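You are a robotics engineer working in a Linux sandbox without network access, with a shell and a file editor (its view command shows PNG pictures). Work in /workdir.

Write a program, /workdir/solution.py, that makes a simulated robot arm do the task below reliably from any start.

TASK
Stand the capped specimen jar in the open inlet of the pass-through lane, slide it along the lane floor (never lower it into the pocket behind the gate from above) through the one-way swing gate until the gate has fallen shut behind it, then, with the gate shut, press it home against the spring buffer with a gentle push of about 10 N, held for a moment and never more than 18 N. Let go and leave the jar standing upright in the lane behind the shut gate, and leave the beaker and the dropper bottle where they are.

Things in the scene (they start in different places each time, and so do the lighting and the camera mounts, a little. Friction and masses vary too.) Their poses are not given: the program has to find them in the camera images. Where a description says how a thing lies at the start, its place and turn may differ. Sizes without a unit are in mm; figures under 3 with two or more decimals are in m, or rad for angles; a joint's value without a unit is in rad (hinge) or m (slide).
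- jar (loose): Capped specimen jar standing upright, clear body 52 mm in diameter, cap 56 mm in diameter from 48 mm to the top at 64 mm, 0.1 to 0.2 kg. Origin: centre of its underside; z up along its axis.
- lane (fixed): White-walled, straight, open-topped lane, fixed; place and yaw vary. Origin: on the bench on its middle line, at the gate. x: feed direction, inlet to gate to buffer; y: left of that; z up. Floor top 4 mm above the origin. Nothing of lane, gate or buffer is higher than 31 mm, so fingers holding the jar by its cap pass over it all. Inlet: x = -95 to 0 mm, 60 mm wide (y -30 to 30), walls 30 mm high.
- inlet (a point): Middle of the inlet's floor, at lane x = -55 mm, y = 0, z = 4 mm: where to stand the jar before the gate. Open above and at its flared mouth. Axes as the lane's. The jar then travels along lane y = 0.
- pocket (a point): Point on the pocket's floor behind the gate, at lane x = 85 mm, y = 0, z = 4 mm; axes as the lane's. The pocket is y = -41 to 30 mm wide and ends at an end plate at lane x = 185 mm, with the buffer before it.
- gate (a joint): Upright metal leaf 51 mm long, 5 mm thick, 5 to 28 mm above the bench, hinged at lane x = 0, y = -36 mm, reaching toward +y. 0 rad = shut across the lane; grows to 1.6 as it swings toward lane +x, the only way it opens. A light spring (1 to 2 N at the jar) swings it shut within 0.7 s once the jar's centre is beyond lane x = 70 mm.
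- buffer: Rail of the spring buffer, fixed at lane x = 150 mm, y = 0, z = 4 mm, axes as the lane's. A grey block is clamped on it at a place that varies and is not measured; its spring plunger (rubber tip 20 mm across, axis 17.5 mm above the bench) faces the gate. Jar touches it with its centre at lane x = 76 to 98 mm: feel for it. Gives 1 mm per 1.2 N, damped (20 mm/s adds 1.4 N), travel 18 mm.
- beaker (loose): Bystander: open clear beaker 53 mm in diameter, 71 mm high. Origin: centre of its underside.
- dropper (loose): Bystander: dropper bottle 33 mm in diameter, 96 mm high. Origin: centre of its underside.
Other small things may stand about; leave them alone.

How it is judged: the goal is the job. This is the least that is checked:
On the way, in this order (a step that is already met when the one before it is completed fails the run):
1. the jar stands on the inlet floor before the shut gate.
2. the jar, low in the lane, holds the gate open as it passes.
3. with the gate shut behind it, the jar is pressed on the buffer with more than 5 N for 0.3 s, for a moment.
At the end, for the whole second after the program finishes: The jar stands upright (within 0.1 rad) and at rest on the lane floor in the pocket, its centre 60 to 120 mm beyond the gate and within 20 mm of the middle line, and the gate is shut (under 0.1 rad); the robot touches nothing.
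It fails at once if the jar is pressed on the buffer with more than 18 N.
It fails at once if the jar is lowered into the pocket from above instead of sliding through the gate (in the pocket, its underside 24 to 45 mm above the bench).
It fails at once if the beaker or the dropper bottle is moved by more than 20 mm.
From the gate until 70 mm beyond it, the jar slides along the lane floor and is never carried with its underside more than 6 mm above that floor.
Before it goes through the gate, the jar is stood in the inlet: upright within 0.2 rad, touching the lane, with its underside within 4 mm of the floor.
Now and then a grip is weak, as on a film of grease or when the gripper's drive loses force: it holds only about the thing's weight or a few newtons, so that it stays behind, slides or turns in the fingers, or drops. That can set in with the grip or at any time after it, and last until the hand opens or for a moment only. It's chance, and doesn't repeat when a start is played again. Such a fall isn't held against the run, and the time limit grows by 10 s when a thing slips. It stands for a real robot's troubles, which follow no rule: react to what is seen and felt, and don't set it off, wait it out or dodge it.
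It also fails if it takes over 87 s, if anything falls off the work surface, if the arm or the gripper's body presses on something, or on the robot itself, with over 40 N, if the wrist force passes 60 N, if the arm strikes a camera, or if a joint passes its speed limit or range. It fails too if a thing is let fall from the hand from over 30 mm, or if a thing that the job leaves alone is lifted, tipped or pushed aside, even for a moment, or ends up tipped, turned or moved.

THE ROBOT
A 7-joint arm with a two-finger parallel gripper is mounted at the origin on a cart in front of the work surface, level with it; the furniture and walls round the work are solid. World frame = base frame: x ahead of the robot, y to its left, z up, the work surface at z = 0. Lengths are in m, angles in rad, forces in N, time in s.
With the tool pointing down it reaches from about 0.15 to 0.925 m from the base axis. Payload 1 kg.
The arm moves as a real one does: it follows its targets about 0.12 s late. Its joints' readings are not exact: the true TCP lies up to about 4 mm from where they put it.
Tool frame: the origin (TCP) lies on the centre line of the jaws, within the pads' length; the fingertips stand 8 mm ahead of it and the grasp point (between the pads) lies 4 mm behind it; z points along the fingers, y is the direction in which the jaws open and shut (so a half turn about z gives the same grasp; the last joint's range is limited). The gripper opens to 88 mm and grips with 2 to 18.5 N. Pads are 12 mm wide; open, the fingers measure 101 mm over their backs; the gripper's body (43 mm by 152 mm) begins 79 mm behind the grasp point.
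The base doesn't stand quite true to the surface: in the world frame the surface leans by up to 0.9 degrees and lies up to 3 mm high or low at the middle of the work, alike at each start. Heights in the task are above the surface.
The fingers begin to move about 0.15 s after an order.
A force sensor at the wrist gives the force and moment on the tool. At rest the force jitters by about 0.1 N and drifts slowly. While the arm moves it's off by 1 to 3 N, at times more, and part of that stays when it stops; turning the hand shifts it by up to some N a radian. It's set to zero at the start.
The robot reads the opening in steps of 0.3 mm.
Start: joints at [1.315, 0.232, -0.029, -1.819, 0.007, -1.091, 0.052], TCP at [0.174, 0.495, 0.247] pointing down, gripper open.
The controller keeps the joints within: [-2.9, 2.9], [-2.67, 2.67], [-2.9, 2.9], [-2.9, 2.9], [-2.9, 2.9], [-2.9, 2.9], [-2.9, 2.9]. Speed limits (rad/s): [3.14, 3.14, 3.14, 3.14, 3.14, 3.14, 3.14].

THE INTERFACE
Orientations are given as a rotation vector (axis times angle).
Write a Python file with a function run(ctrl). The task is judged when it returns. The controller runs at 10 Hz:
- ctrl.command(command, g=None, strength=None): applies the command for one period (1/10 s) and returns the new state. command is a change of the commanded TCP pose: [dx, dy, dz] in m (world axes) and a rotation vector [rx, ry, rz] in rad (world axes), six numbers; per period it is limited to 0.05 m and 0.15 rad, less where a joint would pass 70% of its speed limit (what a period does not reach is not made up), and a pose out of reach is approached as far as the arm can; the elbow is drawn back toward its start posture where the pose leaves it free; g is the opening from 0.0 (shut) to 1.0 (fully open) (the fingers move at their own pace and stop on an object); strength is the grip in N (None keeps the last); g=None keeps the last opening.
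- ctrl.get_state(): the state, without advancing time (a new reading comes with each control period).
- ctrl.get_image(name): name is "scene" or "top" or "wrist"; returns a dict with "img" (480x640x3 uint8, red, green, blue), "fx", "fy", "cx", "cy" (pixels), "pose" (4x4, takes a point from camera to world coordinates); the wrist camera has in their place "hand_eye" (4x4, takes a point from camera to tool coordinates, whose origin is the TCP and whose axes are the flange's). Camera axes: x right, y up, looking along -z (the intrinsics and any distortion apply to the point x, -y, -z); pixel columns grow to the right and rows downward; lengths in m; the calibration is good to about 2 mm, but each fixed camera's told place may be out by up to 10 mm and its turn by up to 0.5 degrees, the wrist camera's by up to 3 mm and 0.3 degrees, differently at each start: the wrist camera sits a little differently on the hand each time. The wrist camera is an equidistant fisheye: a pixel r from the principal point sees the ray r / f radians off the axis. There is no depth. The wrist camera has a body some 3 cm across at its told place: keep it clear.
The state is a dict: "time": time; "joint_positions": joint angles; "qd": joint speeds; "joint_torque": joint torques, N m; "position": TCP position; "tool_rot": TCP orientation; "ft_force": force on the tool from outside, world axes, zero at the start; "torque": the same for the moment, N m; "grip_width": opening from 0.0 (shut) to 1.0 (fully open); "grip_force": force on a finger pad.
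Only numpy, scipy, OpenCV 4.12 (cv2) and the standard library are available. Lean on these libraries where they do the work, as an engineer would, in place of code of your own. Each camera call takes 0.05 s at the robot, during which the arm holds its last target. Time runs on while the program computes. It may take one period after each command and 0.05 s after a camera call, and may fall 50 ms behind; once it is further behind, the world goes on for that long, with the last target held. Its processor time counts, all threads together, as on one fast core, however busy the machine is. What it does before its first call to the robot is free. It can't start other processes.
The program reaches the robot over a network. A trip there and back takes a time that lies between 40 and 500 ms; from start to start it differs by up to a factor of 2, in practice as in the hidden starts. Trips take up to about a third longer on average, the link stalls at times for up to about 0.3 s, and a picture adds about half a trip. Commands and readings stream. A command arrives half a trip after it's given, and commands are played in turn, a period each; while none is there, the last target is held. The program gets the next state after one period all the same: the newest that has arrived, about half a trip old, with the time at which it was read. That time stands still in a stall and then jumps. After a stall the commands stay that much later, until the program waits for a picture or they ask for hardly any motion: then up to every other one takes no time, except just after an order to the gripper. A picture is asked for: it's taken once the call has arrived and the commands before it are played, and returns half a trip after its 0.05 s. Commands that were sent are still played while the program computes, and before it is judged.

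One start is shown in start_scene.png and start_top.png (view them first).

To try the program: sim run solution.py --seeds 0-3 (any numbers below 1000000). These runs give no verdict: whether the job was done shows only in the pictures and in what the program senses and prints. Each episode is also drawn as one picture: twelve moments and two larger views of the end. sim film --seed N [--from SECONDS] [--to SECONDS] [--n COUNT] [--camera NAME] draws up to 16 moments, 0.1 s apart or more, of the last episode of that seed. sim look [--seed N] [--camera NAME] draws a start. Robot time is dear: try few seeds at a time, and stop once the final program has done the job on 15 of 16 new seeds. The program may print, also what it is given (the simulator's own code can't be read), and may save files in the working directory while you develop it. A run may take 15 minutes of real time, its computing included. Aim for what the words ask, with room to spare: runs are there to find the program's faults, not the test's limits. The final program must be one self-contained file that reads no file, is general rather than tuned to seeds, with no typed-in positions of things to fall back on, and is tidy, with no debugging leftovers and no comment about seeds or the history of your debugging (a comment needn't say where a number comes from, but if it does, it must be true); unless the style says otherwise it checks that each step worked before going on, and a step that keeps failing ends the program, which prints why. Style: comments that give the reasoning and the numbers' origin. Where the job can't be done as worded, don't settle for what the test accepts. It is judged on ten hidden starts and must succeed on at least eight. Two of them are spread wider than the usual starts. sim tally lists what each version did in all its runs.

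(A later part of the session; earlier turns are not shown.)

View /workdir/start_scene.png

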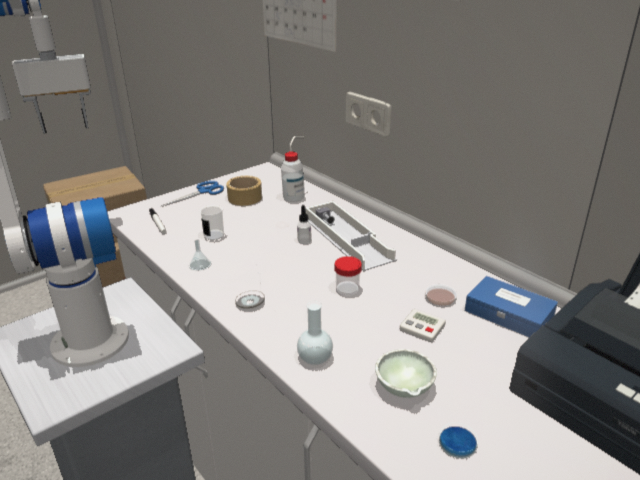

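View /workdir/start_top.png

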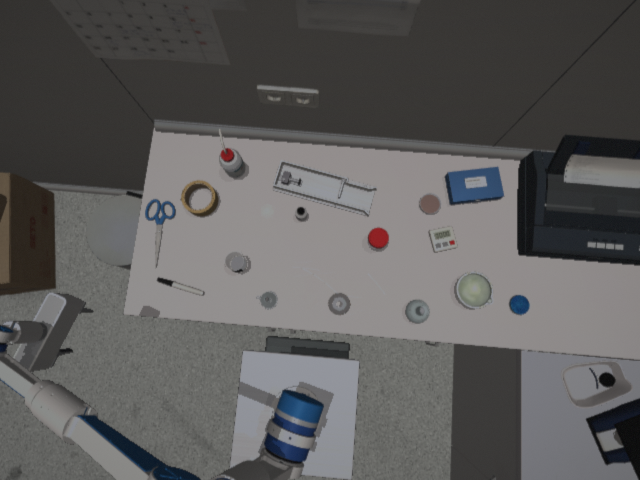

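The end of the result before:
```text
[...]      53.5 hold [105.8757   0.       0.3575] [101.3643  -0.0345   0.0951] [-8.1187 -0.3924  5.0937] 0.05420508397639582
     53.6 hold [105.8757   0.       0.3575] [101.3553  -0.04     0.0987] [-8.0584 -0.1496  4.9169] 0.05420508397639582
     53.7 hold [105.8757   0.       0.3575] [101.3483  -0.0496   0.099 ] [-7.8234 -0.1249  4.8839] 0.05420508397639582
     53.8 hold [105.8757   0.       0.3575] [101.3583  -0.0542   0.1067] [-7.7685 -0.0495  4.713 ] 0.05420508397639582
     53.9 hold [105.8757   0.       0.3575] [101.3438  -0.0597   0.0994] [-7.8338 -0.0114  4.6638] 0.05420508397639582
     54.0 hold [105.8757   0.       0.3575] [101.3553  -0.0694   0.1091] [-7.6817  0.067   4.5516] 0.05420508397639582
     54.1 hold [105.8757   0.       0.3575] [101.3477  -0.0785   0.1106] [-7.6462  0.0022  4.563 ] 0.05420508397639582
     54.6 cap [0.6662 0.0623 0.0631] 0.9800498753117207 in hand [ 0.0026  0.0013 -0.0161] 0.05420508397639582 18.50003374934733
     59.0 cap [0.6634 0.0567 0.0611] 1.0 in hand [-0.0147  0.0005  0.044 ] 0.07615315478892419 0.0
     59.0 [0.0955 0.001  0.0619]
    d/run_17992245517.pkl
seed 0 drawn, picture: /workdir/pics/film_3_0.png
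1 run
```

View /workdir/pics/film_3_0.png

```bash
cd /workdir; cat > show.py <<'E'
import pickle,sys,cv2,numpy as np,glob
f=sys.argv[1] if len(sys.argv)>1 else sorted(glob.glob('d/run_*'))[-1]
log,img=pickle.load(open(f,'rb'))
im=[]
for n,i,s in img:
    if n=='wrist':
        a=i['img'][...,::-1].copy();cv2.putText(a,'%.1f'%s['time'],(5,25),0,.8,(0,255,0),2);im.append(a)
im=im[-12:]
while len(im)%3: im.append(im[0]*0)
cv2.imwrite('m.png',np.vstack([np.hstack(im[i:i+3]) for i in range(0,len(im),3)]))
E
python3 show.py
```

View /workdir/m.png

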